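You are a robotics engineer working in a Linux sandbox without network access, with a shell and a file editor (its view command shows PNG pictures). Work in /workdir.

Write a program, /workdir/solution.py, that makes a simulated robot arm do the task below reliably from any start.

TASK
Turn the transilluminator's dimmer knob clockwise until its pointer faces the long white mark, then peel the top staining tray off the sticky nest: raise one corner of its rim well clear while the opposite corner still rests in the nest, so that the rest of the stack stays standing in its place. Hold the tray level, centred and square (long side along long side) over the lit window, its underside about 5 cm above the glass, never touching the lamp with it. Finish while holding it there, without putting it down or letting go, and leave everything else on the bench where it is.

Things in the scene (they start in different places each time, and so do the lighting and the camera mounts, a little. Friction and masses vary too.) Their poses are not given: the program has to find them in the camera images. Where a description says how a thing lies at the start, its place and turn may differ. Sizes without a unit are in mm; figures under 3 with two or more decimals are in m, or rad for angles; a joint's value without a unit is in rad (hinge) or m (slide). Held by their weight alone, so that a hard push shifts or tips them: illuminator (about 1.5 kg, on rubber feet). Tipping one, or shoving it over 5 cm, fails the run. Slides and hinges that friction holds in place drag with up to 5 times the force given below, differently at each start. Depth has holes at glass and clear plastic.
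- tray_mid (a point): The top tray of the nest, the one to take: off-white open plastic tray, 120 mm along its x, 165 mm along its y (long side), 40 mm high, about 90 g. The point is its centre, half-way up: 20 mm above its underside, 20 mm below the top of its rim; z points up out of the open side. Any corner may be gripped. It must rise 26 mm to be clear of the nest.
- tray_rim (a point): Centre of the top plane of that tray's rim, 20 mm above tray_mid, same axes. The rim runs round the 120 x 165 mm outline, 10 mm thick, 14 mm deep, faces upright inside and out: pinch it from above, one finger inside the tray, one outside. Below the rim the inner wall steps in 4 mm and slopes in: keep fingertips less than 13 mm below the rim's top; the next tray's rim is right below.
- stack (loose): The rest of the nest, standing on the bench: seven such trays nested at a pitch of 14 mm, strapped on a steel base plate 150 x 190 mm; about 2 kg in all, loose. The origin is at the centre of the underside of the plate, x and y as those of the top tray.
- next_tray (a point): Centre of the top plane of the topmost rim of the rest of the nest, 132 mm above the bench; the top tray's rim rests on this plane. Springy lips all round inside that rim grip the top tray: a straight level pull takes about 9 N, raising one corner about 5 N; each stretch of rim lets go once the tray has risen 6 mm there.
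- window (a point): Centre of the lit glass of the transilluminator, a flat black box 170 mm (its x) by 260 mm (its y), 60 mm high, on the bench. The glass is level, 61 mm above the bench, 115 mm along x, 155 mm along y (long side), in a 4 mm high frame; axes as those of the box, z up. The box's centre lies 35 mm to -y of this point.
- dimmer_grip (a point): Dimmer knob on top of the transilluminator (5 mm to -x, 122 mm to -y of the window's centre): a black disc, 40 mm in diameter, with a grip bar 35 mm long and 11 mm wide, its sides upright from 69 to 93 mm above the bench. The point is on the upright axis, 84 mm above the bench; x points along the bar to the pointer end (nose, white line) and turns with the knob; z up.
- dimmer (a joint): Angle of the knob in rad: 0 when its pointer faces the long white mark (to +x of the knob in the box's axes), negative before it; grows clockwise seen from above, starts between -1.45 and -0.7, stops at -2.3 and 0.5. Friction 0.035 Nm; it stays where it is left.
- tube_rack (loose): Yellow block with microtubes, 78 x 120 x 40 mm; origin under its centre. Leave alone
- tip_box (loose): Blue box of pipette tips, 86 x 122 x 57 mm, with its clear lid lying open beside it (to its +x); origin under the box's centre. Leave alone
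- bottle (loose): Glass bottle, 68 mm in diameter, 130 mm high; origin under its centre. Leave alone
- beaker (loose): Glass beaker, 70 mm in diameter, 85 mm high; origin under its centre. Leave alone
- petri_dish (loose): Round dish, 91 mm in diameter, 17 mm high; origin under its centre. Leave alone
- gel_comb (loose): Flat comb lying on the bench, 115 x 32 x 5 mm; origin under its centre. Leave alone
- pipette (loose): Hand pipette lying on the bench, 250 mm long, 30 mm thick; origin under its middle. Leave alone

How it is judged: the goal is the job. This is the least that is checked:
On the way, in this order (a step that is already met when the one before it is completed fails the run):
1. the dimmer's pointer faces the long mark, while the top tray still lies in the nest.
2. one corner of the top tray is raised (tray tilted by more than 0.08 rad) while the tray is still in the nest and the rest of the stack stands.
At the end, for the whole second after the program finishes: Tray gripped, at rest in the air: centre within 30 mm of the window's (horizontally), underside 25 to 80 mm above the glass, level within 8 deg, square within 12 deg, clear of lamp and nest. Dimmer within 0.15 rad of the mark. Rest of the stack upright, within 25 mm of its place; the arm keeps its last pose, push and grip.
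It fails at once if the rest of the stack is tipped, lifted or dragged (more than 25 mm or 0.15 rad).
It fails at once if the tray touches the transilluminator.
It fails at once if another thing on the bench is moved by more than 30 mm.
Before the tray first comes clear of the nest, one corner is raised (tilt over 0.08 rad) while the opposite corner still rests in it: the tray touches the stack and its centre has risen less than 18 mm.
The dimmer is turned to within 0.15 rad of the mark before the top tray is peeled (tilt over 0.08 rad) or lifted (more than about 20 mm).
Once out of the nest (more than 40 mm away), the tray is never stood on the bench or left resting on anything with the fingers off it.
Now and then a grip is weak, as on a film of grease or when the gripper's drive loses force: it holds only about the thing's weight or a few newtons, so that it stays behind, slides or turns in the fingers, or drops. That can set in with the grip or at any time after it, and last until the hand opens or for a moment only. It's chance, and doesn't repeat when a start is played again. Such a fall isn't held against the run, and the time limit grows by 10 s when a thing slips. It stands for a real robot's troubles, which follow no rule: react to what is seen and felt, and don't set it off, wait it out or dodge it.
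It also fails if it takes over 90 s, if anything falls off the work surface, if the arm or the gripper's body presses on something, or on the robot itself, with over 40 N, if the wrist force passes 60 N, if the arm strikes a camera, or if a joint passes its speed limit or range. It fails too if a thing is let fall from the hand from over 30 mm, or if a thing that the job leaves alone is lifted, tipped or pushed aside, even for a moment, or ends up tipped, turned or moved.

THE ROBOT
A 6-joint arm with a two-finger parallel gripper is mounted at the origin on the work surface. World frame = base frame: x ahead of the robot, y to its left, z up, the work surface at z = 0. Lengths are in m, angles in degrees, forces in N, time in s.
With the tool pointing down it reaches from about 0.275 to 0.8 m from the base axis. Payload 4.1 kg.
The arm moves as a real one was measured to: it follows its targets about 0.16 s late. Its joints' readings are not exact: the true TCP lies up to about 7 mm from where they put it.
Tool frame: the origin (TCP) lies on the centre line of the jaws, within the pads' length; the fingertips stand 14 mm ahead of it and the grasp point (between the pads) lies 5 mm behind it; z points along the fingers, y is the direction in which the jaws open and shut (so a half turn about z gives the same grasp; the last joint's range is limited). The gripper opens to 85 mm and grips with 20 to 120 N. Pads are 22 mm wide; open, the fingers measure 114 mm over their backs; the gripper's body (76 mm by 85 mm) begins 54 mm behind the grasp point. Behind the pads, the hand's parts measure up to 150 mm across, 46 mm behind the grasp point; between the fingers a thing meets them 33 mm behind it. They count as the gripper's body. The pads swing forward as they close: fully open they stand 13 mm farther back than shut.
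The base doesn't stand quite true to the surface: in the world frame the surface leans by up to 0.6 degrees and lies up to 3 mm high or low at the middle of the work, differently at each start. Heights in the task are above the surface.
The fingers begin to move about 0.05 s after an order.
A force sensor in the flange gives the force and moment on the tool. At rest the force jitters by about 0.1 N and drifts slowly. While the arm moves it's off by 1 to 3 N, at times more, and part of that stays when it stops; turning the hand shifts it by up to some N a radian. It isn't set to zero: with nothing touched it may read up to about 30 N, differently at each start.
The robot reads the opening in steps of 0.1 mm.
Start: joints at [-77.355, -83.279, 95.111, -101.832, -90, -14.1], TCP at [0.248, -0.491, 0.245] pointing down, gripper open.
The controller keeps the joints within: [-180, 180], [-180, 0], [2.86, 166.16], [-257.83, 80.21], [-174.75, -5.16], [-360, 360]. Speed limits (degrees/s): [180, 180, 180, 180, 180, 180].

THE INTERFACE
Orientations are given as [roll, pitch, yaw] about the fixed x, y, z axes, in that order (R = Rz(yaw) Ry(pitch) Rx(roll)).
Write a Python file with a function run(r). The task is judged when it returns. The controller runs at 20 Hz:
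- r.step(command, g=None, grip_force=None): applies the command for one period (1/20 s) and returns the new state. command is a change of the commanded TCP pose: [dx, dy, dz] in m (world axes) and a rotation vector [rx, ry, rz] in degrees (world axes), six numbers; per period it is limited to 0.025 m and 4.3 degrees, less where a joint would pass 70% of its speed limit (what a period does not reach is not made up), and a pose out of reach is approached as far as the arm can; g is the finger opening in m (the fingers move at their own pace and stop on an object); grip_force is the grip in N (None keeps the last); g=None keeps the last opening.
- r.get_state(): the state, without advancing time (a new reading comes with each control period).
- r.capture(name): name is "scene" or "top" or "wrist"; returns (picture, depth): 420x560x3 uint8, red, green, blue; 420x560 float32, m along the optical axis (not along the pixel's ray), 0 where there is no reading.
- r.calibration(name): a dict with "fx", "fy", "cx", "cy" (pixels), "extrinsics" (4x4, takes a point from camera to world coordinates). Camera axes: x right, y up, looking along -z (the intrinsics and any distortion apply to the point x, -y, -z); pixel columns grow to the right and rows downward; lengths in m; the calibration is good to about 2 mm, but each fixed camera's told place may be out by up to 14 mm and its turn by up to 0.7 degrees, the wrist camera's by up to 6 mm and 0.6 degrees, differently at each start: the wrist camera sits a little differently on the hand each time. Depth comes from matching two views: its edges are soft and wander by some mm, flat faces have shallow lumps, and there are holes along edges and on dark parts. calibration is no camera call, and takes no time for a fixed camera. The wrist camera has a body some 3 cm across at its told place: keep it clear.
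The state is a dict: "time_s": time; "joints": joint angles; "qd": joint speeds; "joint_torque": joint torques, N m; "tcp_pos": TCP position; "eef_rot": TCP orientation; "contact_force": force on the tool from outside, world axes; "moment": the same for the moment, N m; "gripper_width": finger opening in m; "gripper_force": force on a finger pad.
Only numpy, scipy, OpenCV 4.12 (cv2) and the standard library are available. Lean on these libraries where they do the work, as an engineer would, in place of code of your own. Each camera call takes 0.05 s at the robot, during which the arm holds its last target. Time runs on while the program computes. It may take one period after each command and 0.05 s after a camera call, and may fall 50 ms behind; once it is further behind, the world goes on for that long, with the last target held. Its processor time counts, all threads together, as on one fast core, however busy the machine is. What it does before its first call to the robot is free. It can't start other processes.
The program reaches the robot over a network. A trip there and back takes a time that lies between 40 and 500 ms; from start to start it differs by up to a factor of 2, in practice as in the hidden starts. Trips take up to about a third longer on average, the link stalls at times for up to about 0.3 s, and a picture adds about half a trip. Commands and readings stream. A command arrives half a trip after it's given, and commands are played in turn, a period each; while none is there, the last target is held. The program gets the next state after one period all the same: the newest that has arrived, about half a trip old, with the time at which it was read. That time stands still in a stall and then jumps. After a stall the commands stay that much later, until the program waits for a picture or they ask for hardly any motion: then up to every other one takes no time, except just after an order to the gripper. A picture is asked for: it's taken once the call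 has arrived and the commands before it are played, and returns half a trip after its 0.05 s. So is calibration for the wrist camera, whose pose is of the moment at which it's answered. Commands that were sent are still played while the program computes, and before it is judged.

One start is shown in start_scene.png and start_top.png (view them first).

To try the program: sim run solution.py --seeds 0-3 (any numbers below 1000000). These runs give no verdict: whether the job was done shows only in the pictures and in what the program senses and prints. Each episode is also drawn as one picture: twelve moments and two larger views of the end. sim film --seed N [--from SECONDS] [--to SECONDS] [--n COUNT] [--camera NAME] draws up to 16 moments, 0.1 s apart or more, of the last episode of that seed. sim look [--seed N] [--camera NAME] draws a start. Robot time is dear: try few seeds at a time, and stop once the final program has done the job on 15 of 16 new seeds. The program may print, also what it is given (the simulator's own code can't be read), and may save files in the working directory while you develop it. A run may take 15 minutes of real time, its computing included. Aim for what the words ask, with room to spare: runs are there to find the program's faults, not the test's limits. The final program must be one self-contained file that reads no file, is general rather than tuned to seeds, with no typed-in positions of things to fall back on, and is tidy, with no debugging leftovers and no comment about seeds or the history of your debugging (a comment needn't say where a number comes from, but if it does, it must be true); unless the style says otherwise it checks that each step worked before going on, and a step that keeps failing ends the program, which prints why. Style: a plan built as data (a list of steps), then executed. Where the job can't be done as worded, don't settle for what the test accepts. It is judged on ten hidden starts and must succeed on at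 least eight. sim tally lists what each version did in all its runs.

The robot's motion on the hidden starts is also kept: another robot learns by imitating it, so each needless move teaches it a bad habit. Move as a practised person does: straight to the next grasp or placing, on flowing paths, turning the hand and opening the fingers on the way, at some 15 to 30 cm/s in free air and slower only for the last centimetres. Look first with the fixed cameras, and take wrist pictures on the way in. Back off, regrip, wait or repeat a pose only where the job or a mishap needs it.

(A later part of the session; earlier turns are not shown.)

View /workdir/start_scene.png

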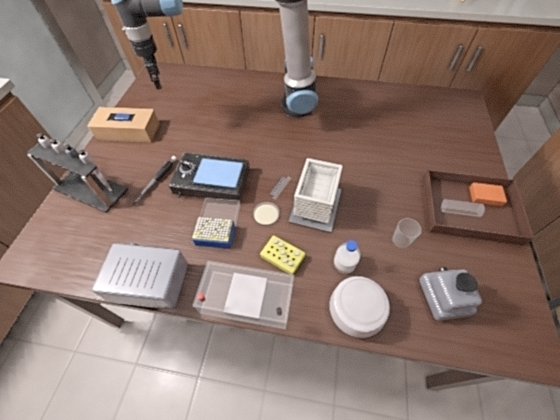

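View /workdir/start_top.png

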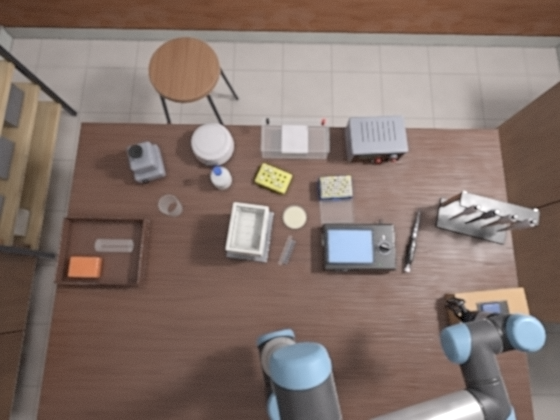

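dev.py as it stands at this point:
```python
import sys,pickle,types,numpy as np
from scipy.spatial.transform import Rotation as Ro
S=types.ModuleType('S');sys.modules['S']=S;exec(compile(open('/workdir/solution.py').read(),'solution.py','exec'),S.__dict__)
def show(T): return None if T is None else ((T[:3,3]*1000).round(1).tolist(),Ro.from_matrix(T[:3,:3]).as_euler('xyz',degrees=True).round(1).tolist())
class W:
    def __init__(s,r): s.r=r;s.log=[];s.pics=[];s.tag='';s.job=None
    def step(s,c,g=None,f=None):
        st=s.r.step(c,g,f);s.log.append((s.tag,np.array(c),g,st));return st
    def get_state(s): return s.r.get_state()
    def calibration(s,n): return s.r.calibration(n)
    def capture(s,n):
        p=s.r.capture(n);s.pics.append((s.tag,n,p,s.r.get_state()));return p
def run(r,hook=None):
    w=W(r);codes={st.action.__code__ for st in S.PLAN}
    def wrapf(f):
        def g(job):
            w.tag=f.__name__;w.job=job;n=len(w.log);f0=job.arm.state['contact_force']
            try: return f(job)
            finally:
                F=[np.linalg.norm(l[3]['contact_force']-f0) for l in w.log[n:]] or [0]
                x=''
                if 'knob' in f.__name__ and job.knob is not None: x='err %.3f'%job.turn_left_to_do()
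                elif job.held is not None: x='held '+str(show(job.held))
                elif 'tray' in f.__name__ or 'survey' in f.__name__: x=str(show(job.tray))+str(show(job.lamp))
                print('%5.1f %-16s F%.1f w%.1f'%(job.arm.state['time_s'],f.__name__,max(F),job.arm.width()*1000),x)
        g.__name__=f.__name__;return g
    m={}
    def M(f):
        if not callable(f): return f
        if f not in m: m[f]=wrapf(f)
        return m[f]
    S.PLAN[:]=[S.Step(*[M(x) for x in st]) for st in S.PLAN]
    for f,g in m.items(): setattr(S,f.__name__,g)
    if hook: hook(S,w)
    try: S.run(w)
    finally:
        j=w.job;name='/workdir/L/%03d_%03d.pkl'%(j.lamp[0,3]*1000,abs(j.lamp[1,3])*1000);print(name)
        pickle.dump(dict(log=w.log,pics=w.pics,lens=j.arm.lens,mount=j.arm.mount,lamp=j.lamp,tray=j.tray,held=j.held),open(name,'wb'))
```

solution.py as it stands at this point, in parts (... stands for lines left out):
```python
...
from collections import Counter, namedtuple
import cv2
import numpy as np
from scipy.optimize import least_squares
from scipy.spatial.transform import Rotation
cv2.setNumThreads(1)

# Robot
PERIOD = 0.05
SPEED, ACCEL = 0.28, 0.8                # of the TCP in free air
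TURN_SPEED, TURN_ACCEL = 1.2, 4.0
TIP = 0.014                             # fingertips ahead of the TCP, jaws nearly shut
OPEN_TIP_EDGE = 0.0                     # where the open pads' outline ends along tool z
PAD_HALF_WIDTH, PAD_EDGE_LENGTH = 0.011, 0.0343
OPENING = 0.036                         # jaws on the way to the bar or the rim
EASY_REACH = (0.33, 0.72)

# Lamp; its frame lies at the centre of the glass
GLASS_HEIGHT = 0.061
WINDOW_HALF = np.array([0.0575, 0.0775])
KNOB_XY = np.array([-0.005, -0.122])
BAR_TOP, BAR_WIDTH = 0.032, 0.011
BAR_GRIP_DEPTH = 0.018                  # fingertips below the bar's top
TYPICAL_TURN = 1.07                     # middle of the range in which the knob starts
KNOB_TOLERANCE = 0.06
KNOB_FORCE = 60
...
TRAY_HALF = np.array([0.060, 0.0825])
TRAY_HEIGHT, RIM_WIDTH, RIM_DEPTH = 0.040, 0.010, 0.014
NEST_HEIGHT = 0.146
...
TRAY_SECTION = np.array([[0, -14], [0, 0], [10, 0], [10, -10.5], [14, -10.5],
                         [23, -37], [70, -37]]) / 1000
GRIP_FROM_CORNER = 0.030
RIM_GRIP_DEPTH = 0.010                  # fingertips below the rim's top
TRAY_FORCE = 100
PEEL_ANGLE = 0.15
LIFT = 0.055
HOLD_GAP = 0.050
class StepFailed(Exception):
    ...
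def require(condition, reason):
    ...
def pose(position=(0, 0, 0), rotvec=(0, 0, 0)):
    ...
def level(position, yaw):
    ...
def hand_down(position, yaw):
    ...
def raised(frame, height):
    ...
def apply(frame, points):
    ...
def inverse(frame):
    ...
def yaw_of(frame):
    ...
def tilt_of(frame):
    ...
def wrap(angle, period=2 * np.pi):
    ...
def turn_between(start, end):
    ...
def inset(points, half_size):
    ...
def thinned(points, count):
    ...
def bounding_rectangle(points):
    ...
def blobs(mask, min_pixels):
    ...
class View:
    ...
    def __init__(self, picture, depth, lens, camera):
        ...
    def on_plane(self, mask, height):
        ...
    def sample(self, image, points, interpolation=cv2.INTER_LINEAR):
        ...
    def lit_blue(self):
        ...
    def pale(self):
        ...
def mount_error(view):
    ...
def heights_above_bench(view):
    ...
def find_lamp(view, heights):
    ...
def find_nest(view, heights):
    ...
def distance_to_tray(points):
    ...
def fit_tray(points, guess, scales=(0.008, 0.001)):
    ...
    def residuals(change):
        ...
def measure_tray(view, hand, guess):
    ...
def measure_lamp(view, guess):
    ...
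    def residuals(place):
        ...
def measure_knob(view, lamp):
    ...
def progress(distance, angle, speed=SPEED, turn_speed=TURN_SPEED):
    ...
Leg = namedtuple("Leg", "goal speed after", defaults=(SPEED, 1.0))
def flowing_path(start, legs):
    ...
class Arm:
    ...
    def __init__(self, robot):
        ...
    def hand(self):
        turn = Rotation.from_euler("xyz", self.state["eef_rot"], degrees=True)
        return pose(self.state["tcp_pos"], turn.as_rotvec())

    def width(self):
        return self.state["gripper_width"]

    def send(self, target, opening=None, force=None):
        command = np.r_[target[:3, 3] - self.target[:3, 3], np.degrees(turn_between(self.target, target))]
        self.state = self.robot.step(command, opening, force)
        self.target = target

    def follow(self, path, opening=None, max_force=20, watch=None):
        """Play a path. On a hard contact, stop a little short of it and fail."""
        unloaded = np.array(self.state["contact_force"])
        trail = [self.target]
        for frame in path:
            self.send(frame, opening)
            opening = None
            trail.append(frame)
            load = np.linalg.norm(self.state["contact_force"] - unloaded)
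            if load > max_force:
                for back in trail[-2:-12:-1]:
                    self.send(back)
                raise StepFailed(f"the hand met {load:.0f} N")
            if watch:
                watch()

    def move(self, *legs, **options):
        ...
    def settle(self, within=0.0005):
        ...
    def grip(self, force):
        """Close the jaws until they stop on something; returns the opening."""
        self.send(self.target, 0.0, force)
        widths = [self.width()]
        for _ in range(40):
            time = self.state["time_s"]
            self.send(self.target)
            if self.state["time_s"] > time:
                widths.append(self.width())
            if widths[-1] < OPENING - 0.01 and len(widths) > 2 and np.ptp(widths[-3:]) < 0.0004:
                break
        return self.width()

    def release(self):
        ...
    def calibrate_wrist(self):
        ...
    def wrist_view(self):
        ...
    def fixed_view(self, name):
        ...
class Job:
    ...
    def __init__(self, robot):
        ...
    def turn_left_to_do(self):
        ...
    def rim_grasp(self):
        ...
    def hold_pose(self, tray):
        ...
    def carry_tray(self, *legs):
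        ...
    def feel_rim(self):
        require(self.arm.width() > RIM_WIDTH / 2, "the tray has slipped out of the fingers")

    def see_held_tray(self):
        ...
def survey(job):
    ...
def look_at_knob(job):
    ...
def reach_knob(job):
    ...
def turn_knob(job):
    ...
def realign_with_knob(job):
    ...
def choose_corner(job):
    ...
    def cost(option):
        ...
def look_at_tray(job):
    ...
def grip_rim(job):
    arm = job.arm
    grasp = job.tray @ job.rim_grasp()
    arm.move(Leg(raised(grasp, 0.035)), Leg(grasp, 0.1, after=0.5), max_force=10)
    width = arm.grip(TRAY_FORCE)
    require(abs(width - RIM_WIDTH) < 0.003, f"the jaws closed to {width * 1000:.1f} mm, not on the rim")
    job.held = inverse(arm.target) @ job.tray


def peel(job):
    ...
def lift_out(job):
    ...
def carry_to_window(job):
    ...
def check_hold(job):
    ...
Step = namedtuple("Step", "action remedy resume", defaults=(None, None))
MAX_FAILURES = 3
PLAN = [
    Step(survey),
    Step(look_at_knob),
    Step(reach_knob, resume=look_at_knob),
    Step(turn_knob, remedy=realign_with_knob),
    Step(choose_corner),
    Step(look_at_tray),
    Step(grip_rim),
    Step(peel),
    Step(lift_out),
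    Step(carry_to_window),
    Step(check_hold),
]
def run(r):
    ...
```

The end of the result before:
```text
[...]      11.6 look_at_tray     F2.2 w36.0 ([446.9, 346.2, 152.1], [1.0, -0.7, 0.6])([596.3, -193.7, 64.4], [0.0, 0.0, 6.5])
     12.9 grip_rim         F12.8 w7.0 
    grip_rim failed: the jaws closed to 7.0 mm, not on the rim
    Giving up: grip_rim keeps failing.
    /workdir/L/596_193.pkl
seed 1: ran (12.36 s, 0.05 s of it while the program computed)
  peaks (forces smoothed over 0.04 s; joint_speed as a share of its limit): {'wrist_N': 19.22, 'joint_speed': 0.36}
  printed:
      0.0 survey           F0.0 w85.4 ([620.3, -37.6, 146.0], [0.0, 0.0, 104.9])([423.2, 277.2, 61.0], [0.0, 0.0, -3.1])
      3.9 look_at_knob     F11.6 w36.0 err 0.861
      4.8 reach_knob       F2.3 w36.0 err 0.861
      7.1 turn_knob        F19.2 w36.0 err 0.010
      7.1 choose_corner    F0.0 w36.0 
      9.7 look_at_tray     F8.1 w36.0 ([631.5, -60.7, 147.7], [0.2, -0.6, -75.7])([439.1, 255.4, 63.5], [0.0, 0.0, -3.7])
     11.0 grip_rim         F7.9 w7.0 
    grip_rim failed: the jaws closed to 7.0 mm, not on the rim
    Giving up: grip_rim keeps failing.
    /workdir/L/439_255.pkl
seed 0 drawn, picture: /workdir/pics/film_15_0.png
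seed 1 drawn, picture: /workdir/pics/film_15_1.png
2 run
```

```bash
cd /workdir; cat > lg.py <<'E'
import pickle,sys,numpy as np
np.set_printoptions(precision=1,suppress=True,linewidth=200)
o=pickle.load(open(sys.argv[1],'rb'));tags=sys.argv[2].split(',');k=int(sys.argv[3]) if len(sys.argv)>3 else 1
f0=None
for t,c,g,s in o['log'][::k]:
    if any(x in t for x in tags):
        if f0 is None:f0=s['contact_force'];m0=s['moment']
        print(t[:10],'%.2f'%s['time_s'],s['tcp_pos']*1000,'%.1f'%s['eef_rot'][2],s['contact_force']-f0,(s['moment']-m0)*100,'w%.1f gf%.1f'%(s['gripper_width']*1000,s['gripper_force']),g if g is not None else '')
E
python3 lg.py L/596_193.pkl look_at_knob | head -70;  python3 lg.py L/439_255.pkl turn,grip
```

```text
look_at_kn 0.63 [ 247.5 -491.1  245.3] -63.3 [0. 0. 0.] [0. 0. 0.] w85.4 gf0.0 0.036
look_at_kn 0.68 [ 247.5 -491.1  245.3] -63.3 [-0.  -0.2  0.3] [ 0.3 -0.9  1.4] w85.4 gf0.0 
look_at_kn 0.73 [ 247.5 -491.1  245.3] -63.3 [-0.1  0.1  0. ] [-1.7 -2.   2. ] w85.4 gf0.0 
look_at_kn 0.78 [ 247.5 -491.1  245.3] -63.3 [-0.2  0.2  0.1] [-0.3 -0.6  1.2] w85.4 gf0.0 
look_at_kn 0.82 [ 247.6 -491.1  245.3] -63.2 [-0.1 -0.1  0.1] [-0.1 -0.7  1.8] w80.9 gf0.0 
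look_at_kn 0.88 [ 247.8 -491.   245.3] -63.2 [-0.2  0.1  0.3] [-1.4  0.8  1.5] w74.3 gf0.0 
look_at_kn 0.93 [ 248.5 -490.7  245.2] -62.9 [-0.4 -0.2 -0.2] [-4.6  5.2  1. ] w67.5 gf0.0 
look_at_kn 0.98 [ 250.2 -489.9  244.8] -62.2 [-1.1 -0.3 -0.1] [-1.8  7.   1.4] w59.1 gf0.0 
look_at_kn 1.03 [ 253.  -488.7  244.4] -61.2 [-1.2  0.1  0.7] [-4.1 10.9  1. ] w51.6 gf0.0 
look_at_kn 1.08 [ 257.  -486.9  243.7] -59.7 [-1.8  0.2  0.3] [-4.7 11.9 -0.1] w43.9 gf0.0 
look_at_kn 1.13 [ 262.4 -484.5  242.8] -57.7 [-1.5  0.3 -0.2] [-3.2 13.3  3.5] w36.9 gf0.0 
look_at_kn 1.18 [ 267.9 -482.   241.9] -55.7 [-1.9 -0.7  0.1] [-4.  10.2  1.8] w36.1 gf0.0 
look_at_kn 1.23 [ 276.7 -478.   240.5] -52.5 [-2.5  0.  -0.2] [-6.  10.6  1.5] w36.0 gf0.0 
look_at_kn 1.28 [ 285.  -474.3  239.1] -49.4 [-3.5  0.1  0.3] [-4.6  9.8  1.4] w36.0 gf0.0 
look_at_kn 1.33 [ 293.7 -470.4  237.7] -46.2 [-4.1  0.3 -0.2] [-4.8  8.6  0.5] w36.0 gf0.0 
look_at_kn 1.38 [ 302.6 -466.3  236.2] -42.9 [-3.2  1.   0.1] [-4.1  9.   0.9] w36.0 gf0.0 
look_at_kn 1.43 [ 311.6 -462.2  234.6] -39.6 [-3.9 -0.9 -0.1] [-7.8 11.3  0.6] w36.0 gf0.0 
look_at_kn 1.48 [ 320.7 -458.1  233.2] -36.3 [-4.5 -0.   0.5] [-8.6 12.4 -0.5] w36.0 gf0.0 
look_at_kn 1.53 [ 329.8 -453.9  231.7] -32.9 [-5.9  0.1 -0.3] [-9.3 12.8 -0.7] w36.0 gf0.0 
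look_at_kn 1.58 [ 338.9 -449.7  230.1] -29.5 [-5.4  0.1  0.4] [-11.   11.8  -1.6] w36.0 gf0.0 
look_at_kn 1.63 [ 348.1 -445.6  228.7] -26.2 [-6.  -1.   0.9] [-13.3  13.8   0.5] w36.0 gf0.0 
look_at_kn 1.68 [ 357.2 -441.4  227.1] -22.8 [-6.9 -1.  -0.1] [-15.   15.8  -1.2] w36.0 gf0.0 
look_at_kn 1.73 [ 366.4 -437.2  225.6] -19.4 [-6.4 -0.8 -0.1] [-14.6  15.4  -0.7] w36.0 gf0.0 
look_at_kn 1.78 [ 375.5 -433.   224.1] -16.0 [-8.9 -1.2 -0.2] [-17.7  16.2  -1.5] w36.0 gf0.0 
look_at_kn 1.83 [ 384.7 -428.9  222.6] -12.7 [-8.  -1.8 -0.1] [-17.3  17.7   1.6] w36.0 gf0.0 
look_at_kn 1.88 [ 393.8 -424.7  221.1] -9.3 [-7.9 -2.6 -0.2] [-21.5  17.9  -1. ] w36.0 gf0.0 
look_at_kn 1.93 [ 403.  -420.5  219.6] -5.9 [-7.9 -2.5  0.5] [-20.4  18.3  -0.3] w36.0 gf0.0 
look_at_kn 1.98 [ 410.6 -417.   218.3] -3.1 [-8.9 -3.7  0.1] [-22.3  17.2   0.8] w36.0 gf0.0 
look_at_kn 2.03 [ 421.3 -412.1  216.5] 0.8 [-8.6 -3.1  0.2] [-25.1  18.9  -2.2] w36.0 gf0.0 
look_at_kn 2.08 [ 430.4 -408.   215. ] 4.2 [-9.8 -4.2  0.1] [-28.   17.5  -2.2] w36.0 gf0.0 
look_at_kn 2.14 [ 441.1 -403.1  213.2] 8.2 [-10.4  -3.8   0.2] [-29.1  18.1  -1.4] w36.0 gf0.0 
look_at_kn 2.18 [ 448.7 -399.6  212. ] 11.0 [-10.9  -4.6  -0.1] [-31.2  16.   -0.6] w36.0 gf0.0 
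look_at_kn 2.23 [ 457.9 -395.4  210.5] 14.4 [-10.6  -4.9   0.2] [-32.7  18.4  -1.9] w36.0 gf0.0 
look_at_kn 2.28 [ 467.  -391.2  208.9] 17.7 [-10.   -5.1   0.3] [-31.7  16.4  -2.4] w36.0 gf0.0 
look_at_kn 2.33 [ 476.2 -387.1  207.4] 21.1 [-10.4  -5.2  -0.1] [-37.6  15.9  -2. ] w36.0 gf0.0 
look_at_kn 2.38 [ 483.8 -383.6  206.2] 23.9 [-11.7  -7.1   0. ] [-37.5  17.3  -1.1] w36.0 gf0.0 
look_at_kn 2.43 [ 494.5 -378.7  204.4] 27.9 [-10.8  -7.3  -0.6] [-36.8  13.6  -2.7] w36.0 gf0.0 
look_at_kn 2.48 [ 503.6 -374.5  202.9] 31.2 [-11.4  -8.3  -0.4] [-40.3  14.   -2.5] w36.0 gf0.0 
look_at_kn 2.54 [ 514.3 -369.7  201.1] 35.2 [-12.3  -8.7   0. ] [-42.6  13.3  -2.3] w36.0 gf0.0 
look_at_kn 2.58 [ 521.9 -366.2  199.8] 38.0 [-11.1  -8.9   0. ] [-43.7   9.7  -1.7] w36.0 gf0.0 
look_at_kn 2.63 [ 531.1 -362.   198.3] 41.4 [-11.1  -9.7   0. ] [-45.9  10.7  -4. ] w36.0 gf0.0 
look_at_kn 2.67 [ 538.7 -358.5  197.1] 44.2 [-10.8  -9.7  -0.3] [-45.8   9.   -2.9] w36.0 gf0.0 
look_at_kn 2.73 [ 549.4 -353.6  195.3] 48.1 [-10.4 -10.1  -1.1] [-47.6   8.3  -1.9] w36.0 gf0.0 
look_at_kn 2.78 [ 558.5 -349.5  193.8] 51.5 [ -9.6 -11.1  -1.4] [-47.1   6.5  -2.2] w36.0 gf0.0 
look_at_kn 2.83 [ 567.4 -345.4  192.3] 54.8 [-10.2 -11.   -0.2] [-49.7   3.7  -3.1] w36.0 gf0.0 
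look_at_kn 2.88 [ 575.8 -341.5  190.9] 57.8 [-10.  -12.6   0.1] [-48.6  -1.   -1.7] w36.0 gf0.0 
look_at_kn 2.93 [ 583.3 -338.1  189.6] 60.6 [ -9.5 -11.8  -0.1] [-46.9  -5.9  -1.8] w36.0 gf0.0 
look_at_kn 2.98 [ 589.7 -335.   188.5] 63.0 [ -9.6 -13.1   0.1] [-48.6  -4.8  -0.4] w36.0 gf0.0 
look_at_kn 3.03 [ 594.8 -332.6  187.6] 64.8 [ -8.9 -13.2   0.3] [-46.1  -7.6  -1.3] w36.0 gf0.0 
look_at_kn 3.08 [ 598.6 -330.8  187. ] 66.2 [ -9.  -12.6   0.1] [-46.5  -6.9  -1.7] w36.0 gf0.0 
look_at_kn 3.13 [ 601.1 -329.6  186.5] 67.2 [ -9.6 -13.4  -0.5] [-50.6  -5.8  -2.3] w36.0 gf0.0 
look_at_kn 3.18 [ 602.6 -328.9  186.2] 67.7 [ -9.6 -13.7  -0.4] [-52.5  -5.   -1.1] w36.0 gf0.0 
look_at_kn 3.23 [ 603.5 -328.5  186.1] 68.1 [ -9.6 -13.8  -0.4] [-51.4  -2.3  -0.3] w36.0 gf0.0 
look_at_kn 3.28 [ 604.  -328.3  186. ] 68.3 [ -9.9 -13.6   0.1] [-52.6  -0.6  -0.1] w36.0 gf0.0 
look_at_kn 3.33 [ 604.2 -328.2  186. ] 68.3 [ -9.7 -13.7  -0.1] [-52.7   0.   -1.9] w36.0 gf0.0 
turn_knob 4.85 [426.1 134.  102.6] 45.7 [0. 0. 0.] [0. 0. 0.] w36.0 gf0.0 0.0
turn_knob 4.90 [426.1 134.   98.5] 45.7 [-0.8  0.2 -0.2] [ 0.3  1.3 -0.7] w36.0 gf0.0 
turn_knob 4.95 [426.  134.   95.5] 45.7 [-0.6 -0.4 -0.5] [-1.8  1.9  0.1] w35.5 gf0.0 
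turn_knob 5.00 [426.1 134.   93.8] 45.7 [-0.8 -0.4  0.1] [0.5 2.1 3.3] w28.9 gf0.0 
turn_knob 5.05 [426.1 134.   92.7] 45.7 [-0.7  0.2  0.1] [0.4 2.5 0.6] w21.4 gf0.0 
turn_knob 5.10 [426.1 134.   92.1] 45.7 [-0.5  0.5 -0.2] [1.3 1.9 1.1] w13.9 gf0.0 
turn_knob 5.15 [426.1 134.1  92. ] 45.7 [-8.9  1.1 15.3] [ 11.9 225.   -3.4] w9.7 gf61.2 
turn_knob 5.20 [426.1 134.1  92. ] 45.7 [-9.   1.  15.1] [  9.5 232.3  -6.3] w9.7 gf61.2 
turn_knob 5.25 [426.1 134.1  92. ] 45.7 [-9.7  0.7 15.9] [  8.3 245.4  -4.1] w9.7 gf61.3 
turn_knob 5.30 [426.1 134.1  92. ] 45.7 [-9.6  0.6 16.3] [  5.8 253.6  -5.5] w9.7 gf61.4 
turn_knob 5.35 [426.1 134.1  92. ] 45.7 [-9.8  0.8 16.4] [  3.2 256.   -3.8] w9.7 gf61.5 
turn_knob 5.40 [426.1 134.1  92. ] 45.7 [-10.    0.5  16.8] [  3.7 258.7  -3.9] w9.7 gf61.5 
turn_knob 5.45 [426.1 134.1  92. ] 45.6 [-10.1   0.5  16.7] [  5.6 260.9  -1. ] w9.7 gf61.5 
turn_knob 5.50 [426.1 134.1  92. ] 45.5 [-9.9  0.4 16.8] [  3.5 260.   11.3] w9.7 gf61.5 
turn_knob 5.55 [426.1 134.1  92. ] 45.2 [-9.9  0.5 16.8] [  1.6 259.5   8.6] w9.7 gf61.5 
turn_knob 5.60 [426.1 134.1  92. ] 44.5 [-10.4   0.7  16.5] [  2.5 261.6  10.2] w9.7 gf61.5 
turn_knob 5.65 [426.1 134.1  92. ] 43.4 [-10.    0.4  16.1] [  2.8 260.4   8.8] w9.7 gf61.5 
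turn_knob 5.70 [426.1 134.1  92. ] 41.9 [-10.   -0.   16.4] [  3.9 261.4   9.6] w9.7 gf61.5 
turn_knob 5.76 [426.1 134.1  92. ] 39.5 [-9.8  0.3 16.4] [  6.4 262.1  11.1] w9.7 gf61.5 
turn_knob 5.80 [426.1 134.1  92. ] 37.4 [-9.4 -0.  16.4] [  6.7 263.1  10.2] w9.7 gf61.5 
turn_knob 5.85 [426.1 134.1  92. ] 34.7 [-9.5 -0.2 16.5] [  9.8 263.6   9.9] w9.7 gf61.5 
turn_knob 5.90 [426.1 134.2  92. ] 31.7 [-9.6  0.1 16.6] [ 11.8 264.5   9.3] w9.7 gf61.5 
turn_knob 5.95 [426.1 134.2  92. ] 28.5 [-9.6 -0.3 16.2] [ 12.6 265.7  10.4] w9.7 gf61.5 
turn_knob 6.00 [426.1 134.2  92. ] 25.4 [-9.6 -1.4 16.9] [ 15.7 265.5   8.5] w9.7 gf61.5 
turn_knob 6.05 [426.1 134.2  92. ] 22.1 [-8.2 -1.1 17.1] [ 17.7 266.    8.7] w9.7 gf61.5 
turn_knob 6.10 [426.1 134.2  92. ] 18.9 [-8.8 -0.7 16.7] [ 20.6 265.6   7.9] w9.7 gf61.5 
turn_knob 6.15 [426.1 134.2  92. ] 15.6 [-8.3 -1.  16.6] [ 22.2 265.    8.3] w9.7 gf61.5 
turn_knob 6.20 [426.1 134.2  92. ] 12.3 [-8.6 -0.8 17. ] [ 24.9 263.8   8.3] w9.7 gf61.5 
turn_knob 6.26 [426.1 134.2  92. ] 8.7 [-8.1 -1.2 16.8] [ 28.8 263.5   8.4] w9.7 gf61.5 
turn_knob 6.30 [426.1 134.2  92. ] 6.2 [-7.7 -2.  16.2] [ 28.6 263.7   8. ] w9.7 gf61.5 
turn_knob 6.35 [426.1 134.2  92. ] 3.6 [-8.2 -2.5 16. ] [ 29.9 262.1   5.6] w9.7 gf61.5 
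turn_knob 6.40 [426.1 134.2  92. ] 1.4 [-7.9 -2.  16.9] [ 33.3 261.8   7. ] w9.7 gf61.5 
turn_knob 6.45 [426.1 134.2  92. ] -0.4 [-7.4 -2.5 16.3] [ 34.9 260.6   7.1] w9.7 gf61.5 
turn_knob 6.50 [426.1 134.2  92. ] -1.6 [-7.3 -2.9 16.4] [ 35.6 258.5   5.7] w9.7 gf61.5 
turn_knob 6.55 [426.1 134.2  92. ] -2.5 [-7.3 -2.2 16.6] [ 37.3 257.1   6.7] w9.7 gf61.5 
turn_knob 6.60 [426.1 134.2  92. ] -3.0 [-7.3 -2.4 16.3] [ 34.8 258.4   6.5] w9.7 gf61.5 
turn_knob 6.65 [426.1 134.2  92. ] -3.3 [-7.5 -2.5 16.5] [ 34.  259.7   7.2] w9.7 gf61.5 0.036
turn_knob 6.70 [426.1 134.2  92. ] -3.5 [-7.7 -2.8 16.6] [ 35.3 259.8   4.3] w9.7 gf61.5 
turn_knob 6.75 [426.1 134.2  92. ] -3.6 [-6.1 -2.5 11.1] [ 36.3 219.4   4.7] w10.3 gf38.2 
turn_knob 6.80 [426.1 134.1  91.7] -3.6 [ 2.3 -4.1 -0.2] [ 2.4 -0.6 -3.1] w16.8 gf0.0 
turn_knob 6.85 [426.1 134.   91.6] -3.7 [ 2.3 -3.9  0.3] [ 3.6  0.3 -0.9] w24.2 gf0.0 
turn_knob 6.90 [426.1 134.   91.5] -3.7 [ 2.2 -4.   0.2] [ 4.6  2.8 -1.4] w31.7 gf0.0 
grip_rim 9.72 [687.4  11.4 220. ] -75.1 [ -1.2 -10.4  -0. ] [ 4.6 -3.   0.5] w36.0 gf0.0 
grip_rim 9.77 [687.4  11.4 220. ] -75.1 [ -1.2 -10.3   0.1] [ 6.  -2.1  2.2] w36.0 gf0.0 
grip_rim 9.82 [687.4  11.4 220. ] -75.1 [ -1.4 -10.2   0.1] [ 5.  -1.9  2.4] w36.0 gf0.0 
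grip_rim 9.87 [687.5  11.3 219.9] -75.1 [ -1.5 -10.4   0.1] [ 7.6 -1.1  3.9] w36.0 gf0.0 
grip_rim 9.92 [687.7  10.9 219.4] -75.1 [ -1.9 -10.1   0.2] [ 7.1 -0.2  3.5] w36.0 gf0.0 
grip_rim 9.97 [688.2  10.1 218.2] -75.1 [ -1.8 -10.1   0. ] [11.9 -0.6  1.9] w36.0 gf0.0 
grip_rim 10.02 [689.    8.4 216. ] -75.1 [-1.5 -9.4  0.4] [10.2  0.3  2.4] w36.0 gf0.0 
grip_rim 10.07 [690.2   6.1 212.7] -75.2 [-1.1 -9.8  0.5] [ 8.8 -0.1  2.2] w36.0 gf0.0 
grip_rim 10.12 [691.7   3.1 208.4] -75.3 [ -1.3 -10.2   0.7] [ 9.5 -2.   2. ] w36.0 gf0.0 
grip_rim 10.17 [693.3  -0.2 203.5] -75.4 [ -1.4 -10.    1.1] [ 5.4 -4.7  2.7] w36.0 gf0.0 
grip_rim 10.22 [694.9  -3.4 198.3] -75.5 [ -0.9 -11.    0.8] [ 2.8 -2.1  1.9] w36.0 gf0.0 
grip_rim 10.27 [696.3  -6.3 192.5] -75.6 [ -0.6 -11.    0.9] [ 1.4 -4.4  3.8] w36.0 gf0.0 
grip_rim 10.32 [697.4  -8.7 186.2] -75.6 [ -0.7 -11.2   0.4] [ 1.2 -4.8  3.3] w36.0 gf0.0 
grip_rim 10.37 [698.2 -10.3 180.1] -75.7 [ -1.  -10.9   0.3] [ 2.5 -4.7  4.2] w36.0 gf0.0 
grip_rim 10.42 [698.6 -11.3 174.3] -75.7 [ -1.3 -10.4  -0.2] [ 4.6 -3.6  4.1] w36.0 gf0.0 
grip_rim 10.47 [698.9 -11.9 168.8] -75.7 [ -1.1 -10.5   0. ] [ 4.3 -3.9  4.5] w36.0 gf0.0 
grip_rim 10.52 [699.1 -12.2 163.7] -75.7 [ -1.  -11.1  -0.2] [ 5.9 -2.5  3.6] w36.0 gf0.0 0.0
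grip_rim 10.57 [699.1 -12.3 159.3] -75.7 [ -1.3 -10.4  -0.8] [ 7.1 -2.3  2.2] w36.0 gf0.0 
grip_rim 10.61 [699.1 -12.4 156.5] -75.7 [ -0.7 -10.5  -0.8] [ 5.5 -1.7  4.6] w36.0 gf0.0 
grip_rim 10.67 [699.1 -12.4 154.1] -75.7 [ -1.4 -10.4  -0. ] [ 5.7 -2.   4.2] w28.9 gf0.0 
grip_rim 10.72 [699.1 -12.5 152.9] -75.7 [ -1.5 -10.6  -0. ] [ 8.6 -3.9  3.8] w21.4 gf0.0 
grip_rim 10.77 [699.1 -12.5 152.2] -75.7 [ -1.2 -10.7  -0.1] [ 7.5 -3.6  4. ] w13.9 gf0.0 
grip_rim 10.82 [699.3 -12.5 152.2] -75.7 [-5.5 -9.7  6.6] [ 16.8 105.3  -1.8] w7.5 gf83.1 
grip_rim 10.87 [699.3 -12.5 152.3] -75.7 [-3.8 -9.7  6.6] [22.9 71.  -1.4] w7.0 gf98.6 
grip_rim 10.92 [699.3 -12.5 152.3] -75.7 [-3.8 -9.7  6.8] [23.5 77.9 -0.6] w7.0 gf98.6 
grip_rim 10.97 [699.3 -12.5 152.3] -75.7 [-4.  -9.7  7.2] [23.9 84.3 -0.1] w7.0 gf98.7
```

```bash
cd /workdir; python3 - <<'E'
s=open('solution.py').read()
s=s.replace("OPEN_TIP_EDGE = 0.0   ","OPEN_TIP_EDGE = -0.003")
s=s.replace('''    def send(self''','''    def force(self):
        """The force reading in tool axes, in which its bias stays put."""
        return self.state["contact_force"] @ self.hand()[:3, :3]

    def send(self''')
s=s.replace('np.array(self.state["contact_force"])','self.force()').replace('self.state["contact_force"] - unloaded','self.force() - unloaded')
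s=s.replace('''opening."""
        self.send(self.target, 0.0''','''opening."""
        self.settle(0.003)
        self.send(self.target, 0.0''')
s=s.replace("abs(width - RIM_WIDTH) < 0.003","0.5 * RIM_WIDTH < width < 1.2 * RIM_WIDTH").replace("self.arm.width() > RIM_WIDTH / 2","self.arm.width() > 0.3 * RIM_WIDTH")
open('solution.py','w').write(s)
s=open('dev.py').read()
s=s.replace("f0=job.arm.state['contact_force']","f0=tf(job.arm.state)").replace("l[3]['contact_force']-f0","tf(l[3])-f0").replace("class W","def tf(s): return Ro.from_euler('xyz',s['eef_rot'],degrees=True).inv().apply(s['contact_force'])\nclass W")
open('dev.py','w').write(s)
s=open('lg.py').read()
s=s.replace("        if f0 is","        R=Ro.from_euler('xyz',s['eef_rot'],degrees=True).inv();s['contact_force']=R.apply(s['contact_force']);s['moment']=R.apply(s['moment'])\n        if f0 is").replace("np.set_p","from scipy.spatial.transform import Rotation as Ro\nnp.set_p")
open('lg.py','w').write(s)
E
sim run dev.py --seeds 0-3
```

```text
seed 0: ran (19.84 s)
  peaks (forces smoothed over 0.04 s; joint_speed as a share of its limit): {'wrist_N': 5.77, 'joint_speed': 0.36}
  printed:
      0.0 survey           F0.0 w85.4 ([455.4, 349.4, 146.0], [0.0, 0.0, 1.3])([599.7, -192.5, 61.0], [0.0, 0.0, 7.2])
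      3.6 look_at_knob     F8.0 w36.0 err 1.030
      4.5 reach_knob       F1.4 w36.0 err 1.030
      7.5 turn_knob        F4.3 w36.0 err -0.023
      7.5 choose_corner    F0.0 w36.0 
     11.9 look_at_tray     F2.3 w36.0 ([446.8, 346.4, 155.1], [1.0, -0.7, 0.9])([596.3, -193.7, 67.4], [0.0, 0.0, 6.5])
     13.4 grip_rim         F9.7 w6.6 held ([30.0, 77.5, 4.0], [-180.0, 0.0, 0.0])
     14.6 peel             F7.3 w6.6 held ([29.5, 76.8, 4.4], [-179.9, 0.2, -0.1])
     15.3 lift_out         F3.2 w6.6 held ([29.7, 76.8, 5.4], [-179.3, 0.2, -0.1])
     17.9 carry_to_window  F1.9 w6.6 held ([29.7, 76.8, 5.4], [-179.3, 0.2, -0.1])
     18.5 check_hold       F1.1 w6.6 held ([29.6, 76.8, 5.4], [-179.4, 0.2, -0.2])
    Done: the dimmer is set and the tray is held over the window.
    /workdir/L/596_193.pkl
seed 1: ran (13.3 s, 0.05 s of it while the program computed)
  peaks (forces smoothed over 0.04 s; joint_speed as a share of its limit): {'wrist_N': 8.82, 'joint_speed': 0.36}
  printed:
      0.0 survey           F0.0 w85.4 ([620.3, -37.6, 146.0], [0.0, 0.0, 104.9])([423.2, 277.2, 61.0], [0.0, 0.0, -3.1])
      3.8 look_at_knob     F9.4 w36.0 err 0.862
      4.8 reach_knob       F2.0 w36.0 err 0.862
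      7.3 turn_knob        F11.0 w36.0 err 0.010
      7.3 choose_corner    F0.0 w36.0 
      9.8 look_at_tray     F6.7 w36.0 ([631.5, -60.6, 150.9], [0.3, -0.4, -75.7])([439.1, 255.4, 66.9], [0.0, 0.0, -3.7])
     11.3 grip_rim         F4.8 w6.6 held ([30.0, 77.5, 4.0], [180.0, 0.0, -0.0])
     11.9 peel             F5.3 w0.3 held ([30.0, 77.5, 4.0], [180.0, 0.0, -0.0])
    peel failed: the tray has slipped out of the fingers
    Giving up: peel keeps failing.
    /workdir/L/439_255.pkl
seed 2: ran (17.08 s)
  peaks (forces smoothed over 0.04 s; joint_speed as a share of its limit): {'wrist_N': 7.84, 'joint_speed': 0.37}
  printed:
      0.0 survey           F0.0 w85.4 ([466.9, -241.1, 146.0], [0.0, 0.0, 127.8])([519.1, 235.6, 61.0], [0.0, 0.0, 13.6])
      3.8 look_at_knob     F7.3 w36.0 err 0.886
      4.8 reach_knob       F1.6 w36.0 err 0.886
      7.3 turn_knob        F7.8 w36.0 err 0.007
      7.3 choose_corner    F0.0 w36.0 
      9.8 look_at_tray     F5.1 w36.0 ([458.1, -249.8, 149.5], [0.1, -0.8, -54.0])([515.2, 232.9, 66.1], [0.0, 0.0, 12.5])
     11.2 grip_rim         F8.3 w6.6 held ([30.0, 77.5, 4.0], [-180.0, 0.0, 0.0])
     12.3 peel             F7.6 w6.5 held ([29.1, 77.0, 4.8], [179.9, -0.0, 0.2])
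     13.0 lift_out         F2.1 w6.5 held ([29.1, 77.1, 5.5], [-179.6, -0.2, 0.2])
     15.3 carry_to_window  F5.3 w6.5 held ([29.1, 77.1, 5.5], [-179.6, -0.2, 0.2])
     15.7 check_hold       F0.8 w6.5 held ([29.2, 77.0, 5.4], [-179.7, -0.2, -0.1])
    Done: the dimmer is set and the tray is held over the window.
    /workdir/L/515_232.pkl
seed 3: ran (18.99 s)
  peaks (forces smoothed over 0.04 s; joint_speed as a share of its limit): {'wrist_N': 7.76, 'joint_speed': 0.38}
  printed:
      0.0 survey           F0.0 w85.4 ([492.6, -324.0, 146.0], [0.0, 0.0, 67.1])([445.7, 325.0, 61.0], [0.0, 0.0, -11.8])
      4.0 look_at_knob     F6.8 w36.0 err 1.024
      4.9 reach_knob       F1.4 w36.0 err 1.024
      7.7 turn_knob        F10.4 w36.0 err 0.007
      7.7 choose_corner    F0.0 w36.0 
     11.4 look_at_tray     F6.5 w36.0 ([494.3, -315.9, 146.2], [1.4, -0.2, -112.1])([450.8, 334.1, 62.9], [0.0, 0.0, -12.4])
     12.8 grip_rim         F8.1 w6.6 held ([30.0, 77.5, 4.0], [180.0, 0.0, 0.0])
     13.9 peel             F7.6 w6.6 held ([29.4, 76.6, 4.5], [180.0, 0.1, 0.4])
     14.6 lift_out         F2.6 w6.6 held ([29.7, 76.4, 5.5], [-179.3, -0.1, 0.4])
     17.2 carry_to_window  F6.2 w6.6 held ([29.7, 76.4, 5.5], [-179.3, -0.1, 0.4])
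     17.6 check_hold       F1.6 w6.6 held ([29.7, 76.2, 5.5], [-179.3, -0.2, 0.1])
    Done: the dimmer is set and the tray is held over the window.
    /workdir/L/450_334.pkl
seed 0 drawn, picture: /workdir/pics/film_19_0.png
seed 1 drawn, picture: /workdir/pics/film_19_1.png
seed 2 drawn, picture: /workdir/pics/film_19_2.png
seed 3 drawn, picture: /workdir/pics/film_19_3.png
4 run
```

```bash
cd /workdir; python3 lg.py L/439_255.pkl grip,peel | tail -22; python3 lg.py L/515_232.pkl peel,lift,carry; sim film --seed 2 --from 11 --to 14 --n 12 --camera scene
```

View /workdir/pics/film_19_2.png

```text
grip_rim 10.86 [699.1 -12.4 155.8] -75.7 [ 0.  -0.6 -0.1] [ 0.9 -0.9 -0.5] w36.0 gf0.0 
grip_rim 10.91 [699.2 -12.4 155.5] -75.7 [ 0.2 -0.7 -0. ] [-1.3 -1.2  0.9] w35.5 gf0.0 
grip_rim 10.96 [699.2 -12.4 155.3] -75.7 [-0.  -0.7 -0. ] [-1.  -0.2  0. ] w28.9 gf0.0 
grip_rim 11.01 [699.2 -12.4 155.2] -75.7 [ 0.2 -0.3  0.2] [-0.8 -0.6  0.2] w21.4 gf0.0 
grip_rim 11.06 [699.2 -12.4 155.2] -75.7 [ 0.2 -0.5  0.1] [-1.4 -0.5 -1.2] w13.9 gf0.0 
grip_rim 11.11 [699.3 -12.4 155.3] -75.7 [-1.   2.2 -4.3] [-76.  -28.3   1.8] w7.4 gf76.5 
grip_rim 11.16 [699.3 -12.4 155.4] -75.7 [-0.4  0.5 -2.9] [-33.  -17.6   1.8] w6.6 gf98.3 
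grip_rim 11.21 [699.3 -12.4 155.4] -75.7 [-0.2  0.7 -3.3] [-32.5 -17.4   1.8] w6.6 gf98.3 
grip_rim 11.26 [699.3 -12.4 155.4] -75.7 [-0.3  0.5 -3.2] [-32.2 -19.    1.1] w6.6 gf98.3 
peel 11.31 [699.3 -12.4 155.5] -75.7 [-0.3  0.6 -3. ] [-34.4 -19.    3. ] w6.6 gf98.3 
peel 11.36 [699.2 -12.4 155.4] -75.7 [ 0.2 -0.7  1.9] [ 3.9 -1.6  0.4] w8.2 gf49.8 
peel 11.40 [699.2 -12.4 155.2] -75.8 [ 0.4 -1.2 -0.4] [16.  -2.   1.5] w9.6 gf12.1 
peel 11.46 [699.2 -12.4 155.3] -75.7 [ 0.2 -1.3  0.5] [18.7 -0.7  1.3] w9.9 gf4.3 
peel 11.51 [699.2 -12.4 155.6] -75.7 [ 0.6 -1.6  0.9] [22.2 -2.6  2.7] w9.9 gf3.5 
peel 11.56 [699.1 -12.4 156.4] -75.7 [ 0.2 -1.5  0.7] [30.9 -4.7  0.7] w9.9 gf3.3 
peel 11.61 [699.1 -12.5 157.6] -75.7 [ 0.1 -1.4  0.8] [41.8  0.1  1.2] w9.9 gf3.3 
peel 11.66 [699.  -12.6 159.1] -75.7 [ 0.7 -1.9  0.5] [50.  -2.2  3.4] w9.9 gf3.1 
peel 11.71 [698.9 -12.8 160.6] -75.7 [ 0.7 -2.   0.8] [51.8 -0.2  4.2] w9.9 gf2.7 
peel 11.76 [698.8 -13.  162.3] -75.7 [ 0.5 -2.4  0.5] [50.6  2.   0.7] w9.9 gf1.9 
peel 11.81 [698.6 -13.2 164. ] -75.7 [ 0.5 -1.8  0.6] [51.3  2.2  0.1] w9.8 gf1.6 
peel 11.86 [698.3 -13.4 165.6] -75.7 [ 0.8  0.2 -0. ] [-5.4  6.7 -0.1] w5.6 gf0.0 
peel 11.91 [698.1 -13.6 167.3] -75.7 [ 0.3  0.2 -0. ] [-11.7   3.8   1. ] w0.3 gf0.0 
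peel 11.28 [ 503.3 -179.9  153.4] -54.0 [0. 0. 0.] [0. 0. 0.] w6.6 gf98.3 
peel 11.33 [ 503.3 -179.9  153.4] -54.0 [-0.1 -0.1  0.4] [-2.3  0.8 -0.7] w6.6 gf98.3 
peel 11.38 [ 503.3 -179.9  153.4] -54.0 [ 0.5 -0.1  0.7] [ 2.   6.  -1.7] w6.6 gf98.3 
peel 11.43 [ 503.3 -179.9  153.5] -54.0 [ 1.3 -0.9  4.3] [16.1 43.2 -1.9] w6.5 gf98.2 
peel 11.48 [ 503.2 -179.9  153.7] -54.0 [ 1.9 -0.6  6.5] [12.8 51.2 -7.1] w6.5 gf98.1 
peel 11.53 [ 503.1 -179.9  154.4] -54.0 [ 1.7 -0.2  7.2] [ 5.3 50.  -3.6] w6.5 gf98.1 
peel 11.58 [ 503.  -180.   155.5] -54.0 [ 1.9 -0.2  7.7] [ 3.4 50.  -5.6] w6.5 gf98.1 
peel 11.63 [ 503.  -180.2  156.9] -54.0 [1.3 0.2 7.2] [-1.2 50.7 -3.7] w6.5 gf98.1 
peel 11.68 [ 502.9 -180.4  158.5] -54.0 [ 1.9 -0.2  6.7] [23.6 46.4 -2.3] w6.5 gf98.2 
peel 11.73 [ 502.9 -180.5  160.2] -54.0 [ 0.2 -2.   5.8] [56.6 10.1 -4.1] w6.5 gf98.3 
peel 11.78 [ 502.9 -180.7  161.9] -53.9 [ 1.6 -1.9  5.2] [63.2 38.2 -2.7] w6.5 gf98.3 
peel 11.83 [ 502.8 -180.9  163.6] -53.9 [ 1.7 -1.5  5.3] [61.1 38.7 -1.1] w6.5 gf98.3 
peel 11.88 [ 502.7 -181.1  165.3] -53.9 [ 1.1 -1.7  5.2] [62.6 18.8  0.7] w6.5 gf98.4 
peel 11.93 [ 502.6 -181.3  166.9] -53.9 [ 0.7 -1.8  4.9] [57.6 14.5  3.9] w6.5 gf98.4 
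peel 11.98 [ 502.5 -181.6  168.6] -53.9 [ 0.5 -1.1  4.7] [39.8 13.8  1.7] w6.5 gf98.4 
peel 12.03 [ 502.3 -181.9  170.3] -53.9 [ 1.3 -0.2  5.2] [22.8 10.7  1.1] w6.5 gf98.3 
peel 12.08 [ 502.2 -182.3  171.9] -53.8 [0.9 0.  5.3] [18.8 12.7  5.2] w6.5 gf98.3 
peel 12.13 [ 502.  -182.6  173.6] -53.8 [0.9 0.3 5.8] [14.2 14.2  6.3] w6.5 gf98.3 
lift_out 12.37 [ 501.6 -183.9  179.4] -53.7 [1.6 1.  5.1] [ 9.1 28.9 -0.2] w6.5 gf98.3 
lift_out 12.42 [ 501.5 -184.   179.8] -53.7 [2.  0.9 5. ] [ 4.8 32.3  0.2] w6.5 gf98.3 
lift_out 12.47 [ 501.5 -184.   179.9] -53.7 [2.1 1.3 5.2] [ 7.9 28.9  1. ] w6.5 gf98.3 
lift_out 12.52 [ 501.5 -183.9  180.2] -53.7 [2.3 1.3 5.6] [ 6.9 29.  -1.1] w6.5 gf98.3 
lift_out 12.57 [ 501.5 -183.9  181. ] -53.7 [2.5 1.4 6.5] [12.7 29.3 -0.1] w6.5 gf98.3 
lift_out 12.62 [ 501.5 -183.8  182.7] -53.7 [2.7 2.7 5.6] [-28.8  40.    3. ] w6.5 gf98.3 
lift_out 12.67 [ 501.6 -183.6  185.5] -53.8 [2.5 2.6 5.8] [-24.1  42.6   1.1] w6.5 gf98.3 
lift_out 12.72 [ 501.8 -183.1  189.1] -53.8 [2.5 1.6 5.6] [-19.7  39.1   1.2] w6.5 gf98.3 
lift_out 12.77 [ 502.  -182.6  193.3] -53.8 [1.7 1.1 5.5] [-13.1  34.1   2. ] w6.5 gf98.3 
carry_to_w 13.01 [ 503.  -180.8  207.6] -53.8 [0.8 0.1 6. ] [-2.  26.2  4.9] w6.5 gf98.3 
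carry_to_w 13.06 [ 503.1 -180.7  208.2] -53.8 [1.1 0.1 6.1] [-2.4 26.6  3.3] w6.5 gf98.3 
carry_to_w 13.11 [ 503.1 -180.7  208.6] -53.8 [1.4 0.2 5.8] [-1.3 28.3  2.7] w6.5 gf98.3 
carry_to_w 13.16 [ 503.  -180.6  208.8] -53.8 [0.9 0.7 6.1] [-2.1 27.9  2.4] w6.5 gf98.3 
carry_to_w 13.21 [ 503.  -180.3  208.9] -53.7 [1.3 0.7 6.1] [-4.7 30.8  4.8] w6.5 gf98.3 
carry_to_w 13.26 [ 502.9 -179.4  208.9] -53.6 [0.9 0.5 5.6] [-7.5 32.5  2.3] w6.5 gf98.3 
carry_to_w 13.31 [ 502.8 -177.5  208.9] -53.3 [1.3 0.7 6. ] [-7.5 34.2  4. ] w6.5 gf98.3 
carry_to_w 13.36 [ 502.5 -174.3  208.9] -52.9 [1.8 1.  6. ] [-10.4  34.9   3.3] w6.5 gf98.3 
carry_to_w 13.41 [ 502.3 -169.6  208.9] -52.2 [1.9 1.2 6.2] [-10.4  38.6   3. ] w6.5 gf98.3 
carry_to_w 13.46 [ 501.9 -163.2  208.9] -51.3 [2.2 1.3 5.4] [-9.1 37.3  4.6] w6.5 gf98.3 
carry_to_w 13.51 [ 501.4 -155.   208.9] -50.2 [1.5 0.8 5.5] [-11.1  37.1   5.2] w6.5 gf98.3 
carry_to_w 13.56 [ 500.8 -145.2  208.9] -48.9 [1.4 0.9 5.8] [-9.2 34.2  4.6] w6.5 gf98.3 
carry_to_w 13.61 [ 500.1 -133.9  208.9] -47.3 [1.7 2.  5.7] [-7.1 34.3  3. ] w6.5 gf98.3 
carry_to_w 13.66 [ 499.3 -121.7  208.9] -45.6 [1.2 0.9 5.5] [-6.5 28.8  3.3] w6.5 gf98.3 
carry_to_w 13.71 [ 498.5 -108.7  208.9] -43.9 [0.4 1.6 6. ] [-3.7 29.7  4.7] w6.5 gf98.3 
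carry_to_w 13.76 [497.7 -95.4 208.9] -42.0 [0.9 1.2 6.2] [-2.6 29.1  4.9] w6.5 gf98.3 
carry_to_w 13.81 [496.8 -81.8 208.9] -40.2 [0.4 1.1 5.3] [-2.3 27.5  4. ] w6.5 gf98.3 
carry_to_w 13.85 [496.  -70.4 208.9] -38.6 [0.7 1.3 6.1] [-1.2 27.   5.5] w6.5 gf98.3 
carry_to_w 13.91 [494.9 -54.5 208.9] -36.4 [-0.1  0.7  5.6] [-0.9 29.8  4.9] w6.5 gf98.3 
carry_to_w 13.96 [494.  -40.7 208.9] -34.5 [-0.5  0.1  5.4] [-1.  29.   6.6] w6.5 gf98.3 
carry_to_w 14.01 [493.1 -26.9 208.9] -32.6 [-0.3  1.9  5.6] [-2.6 29.2  6.5] w6.5 gf98.3 
carry_to_w 14.06 [492.1 -13.2 208.9] -30.7 [0.  0.9 5.2] [-1.4 29.2  5.4] w6.5 gf98.3 
carry_to_w 14.11 [491.2   0.6 208.9] -28.8 [0.7 0.3 5.5] [-1.7 29.9  6.4] w6.5 gf98.3 
carry_to_w 14.16 [490.2  14.3 208.8] -26.9 [0.5 0.3 4.7] [-1.1 29.6  3.4] w6.5 gf98.3 
carry_to_w 14.20 [489.4  25.8 208.8] -25.3 [-0.9  1.   5.5] [-1.  29.1  5.6] w6.5 gf98.3 
carry_to_w 14.26 [488.3  41.9 208.8] -23.1 [-1.2  0.2  5.7] [ 0.2 31.   6.7] w6.5 gf98.3 
carry_to_w 14.31 [487.4  55.7 208.8] -21.2 [-0.3 -0.5  6.6] [-1.2 30.4  7.5] w6.5 gf98.3 
carry_to_w 14.36 [486.4  69.4 208.8] -19.3 [-0.7  0.8  5.6] [ 0.6 30.7  6.3] w6.5 gf98.3 
carry_to_w 14.41 [485.5  83.2 208.7] -17.4 [-0.6  0.8  6. ] [-1.7 30.   6.4] w6.5 gf98.3 
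carry_to_w 14.46 [484.5  97.  208.7] -15.5 [-1.5 -0.   6. ] [-1.7 31.   8.2] w6.5 gf98.3 
carry_to_w 14.51 [483.6 110.7 208.7] -13.6 [-1.5  0.6  6.2] [-1.2 31.9  7.3] w6.5 gf98.3 
carry_to_w 14.56 [482.6 124.5 208.7] -11.7 [-2.1 -0.2  6.2] [-2.2 32.   8.1] w6.5 gf98.3 
carry_to_w 14.61 [481.7 138.2 208.7] -9.8 [-1.7 -0.1  5.8] [-1.3 32.7  8.1] w6.5 gf98.3 
carry_to_w 14.66 [480.7 152.  208.7] -7.9 [-1.8 -1.1  4.9] [-1.2 31.5  7.7] w6.5 gf98.3 
carry_to_w 14.71 [479.8 165.8 208.7] -6.0 [-1.5 -0.8  5.8] [-1.5 31.9  8.2] w6.5 gf98.3 
carry_to_w 14.76 [478.8 179.6 208.7] -4.1 [-2.4 -0.2  5.3] [-2.  31.6  8.2] w6.5 gf98.3 
carry_to_w 14.81 [477.9 193.3 208.7] -2.2 [-2.  -0.1  5.7] [-1.2 32.5  8.6] w6.5 gf98.3 
carry_to_w 14.86 [476.9 207.1 208.7] -0.3 [-2.4 -0.6  5.7] [ 0.5 32.3  9.1] w6.5 gf98.3 
carry_to_w 14.91 [476.  220.8 208.6] 1.6 [-3.1 -0.5  5.2] [-1.3 32.4  8.1] w6.5 gf98.3 
carry_to_w 14.95 [475.3 232.  208.2] 3.1 [-3.4 -0.   5. ] [ 2.4 32.8  8.1] w6.5 gf98.3 
carry_to_w 15.01 [474.2 247.1 206.7] 5.2 [-3.  -0.6  4.6] [ 6.4 34.   8.2] w6.5 gf98.3 
carry_to_w 15.06 [473.4 259.  204.2] 6.9 [-3.  -0.8  4.5] [ 7.8 35.1  8.8] w6.5 gf98.3 
carry_to_w 15.11 [472.6 269.7 200.3] 8.3 [-3.7 -1.9  4.6] [ 9.6 36.3 10. ] w6.5 gf98.3 
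carry_to_w 15.16 [471.8 278.8 195.3] 9.6 [-2.8 -2.3  5.2] [10.  35.3  9.1] w6.5 gf98.3 
carry_to_w 15.21 [471.2 286.2 189.5] 10.6 [-1.8 -2.6  5.8] [11.2 36.5  9.1] w6.5 gf98.3 
carry_to_w 15.26 [470.6 291.8 183.2] 11.4 [-3.5 -2.3  6. ] [10.8 35.7  9.1] w6.5 gf98.3 
carry_to_w 15.31 [470.3 295.8 177.2] 11.9 [-2.7 -1.8  5.2] [ 9.9 37.5  7.9] w6.5 gf98.3 
picture: /workdir/pics/part_0_2.png
```

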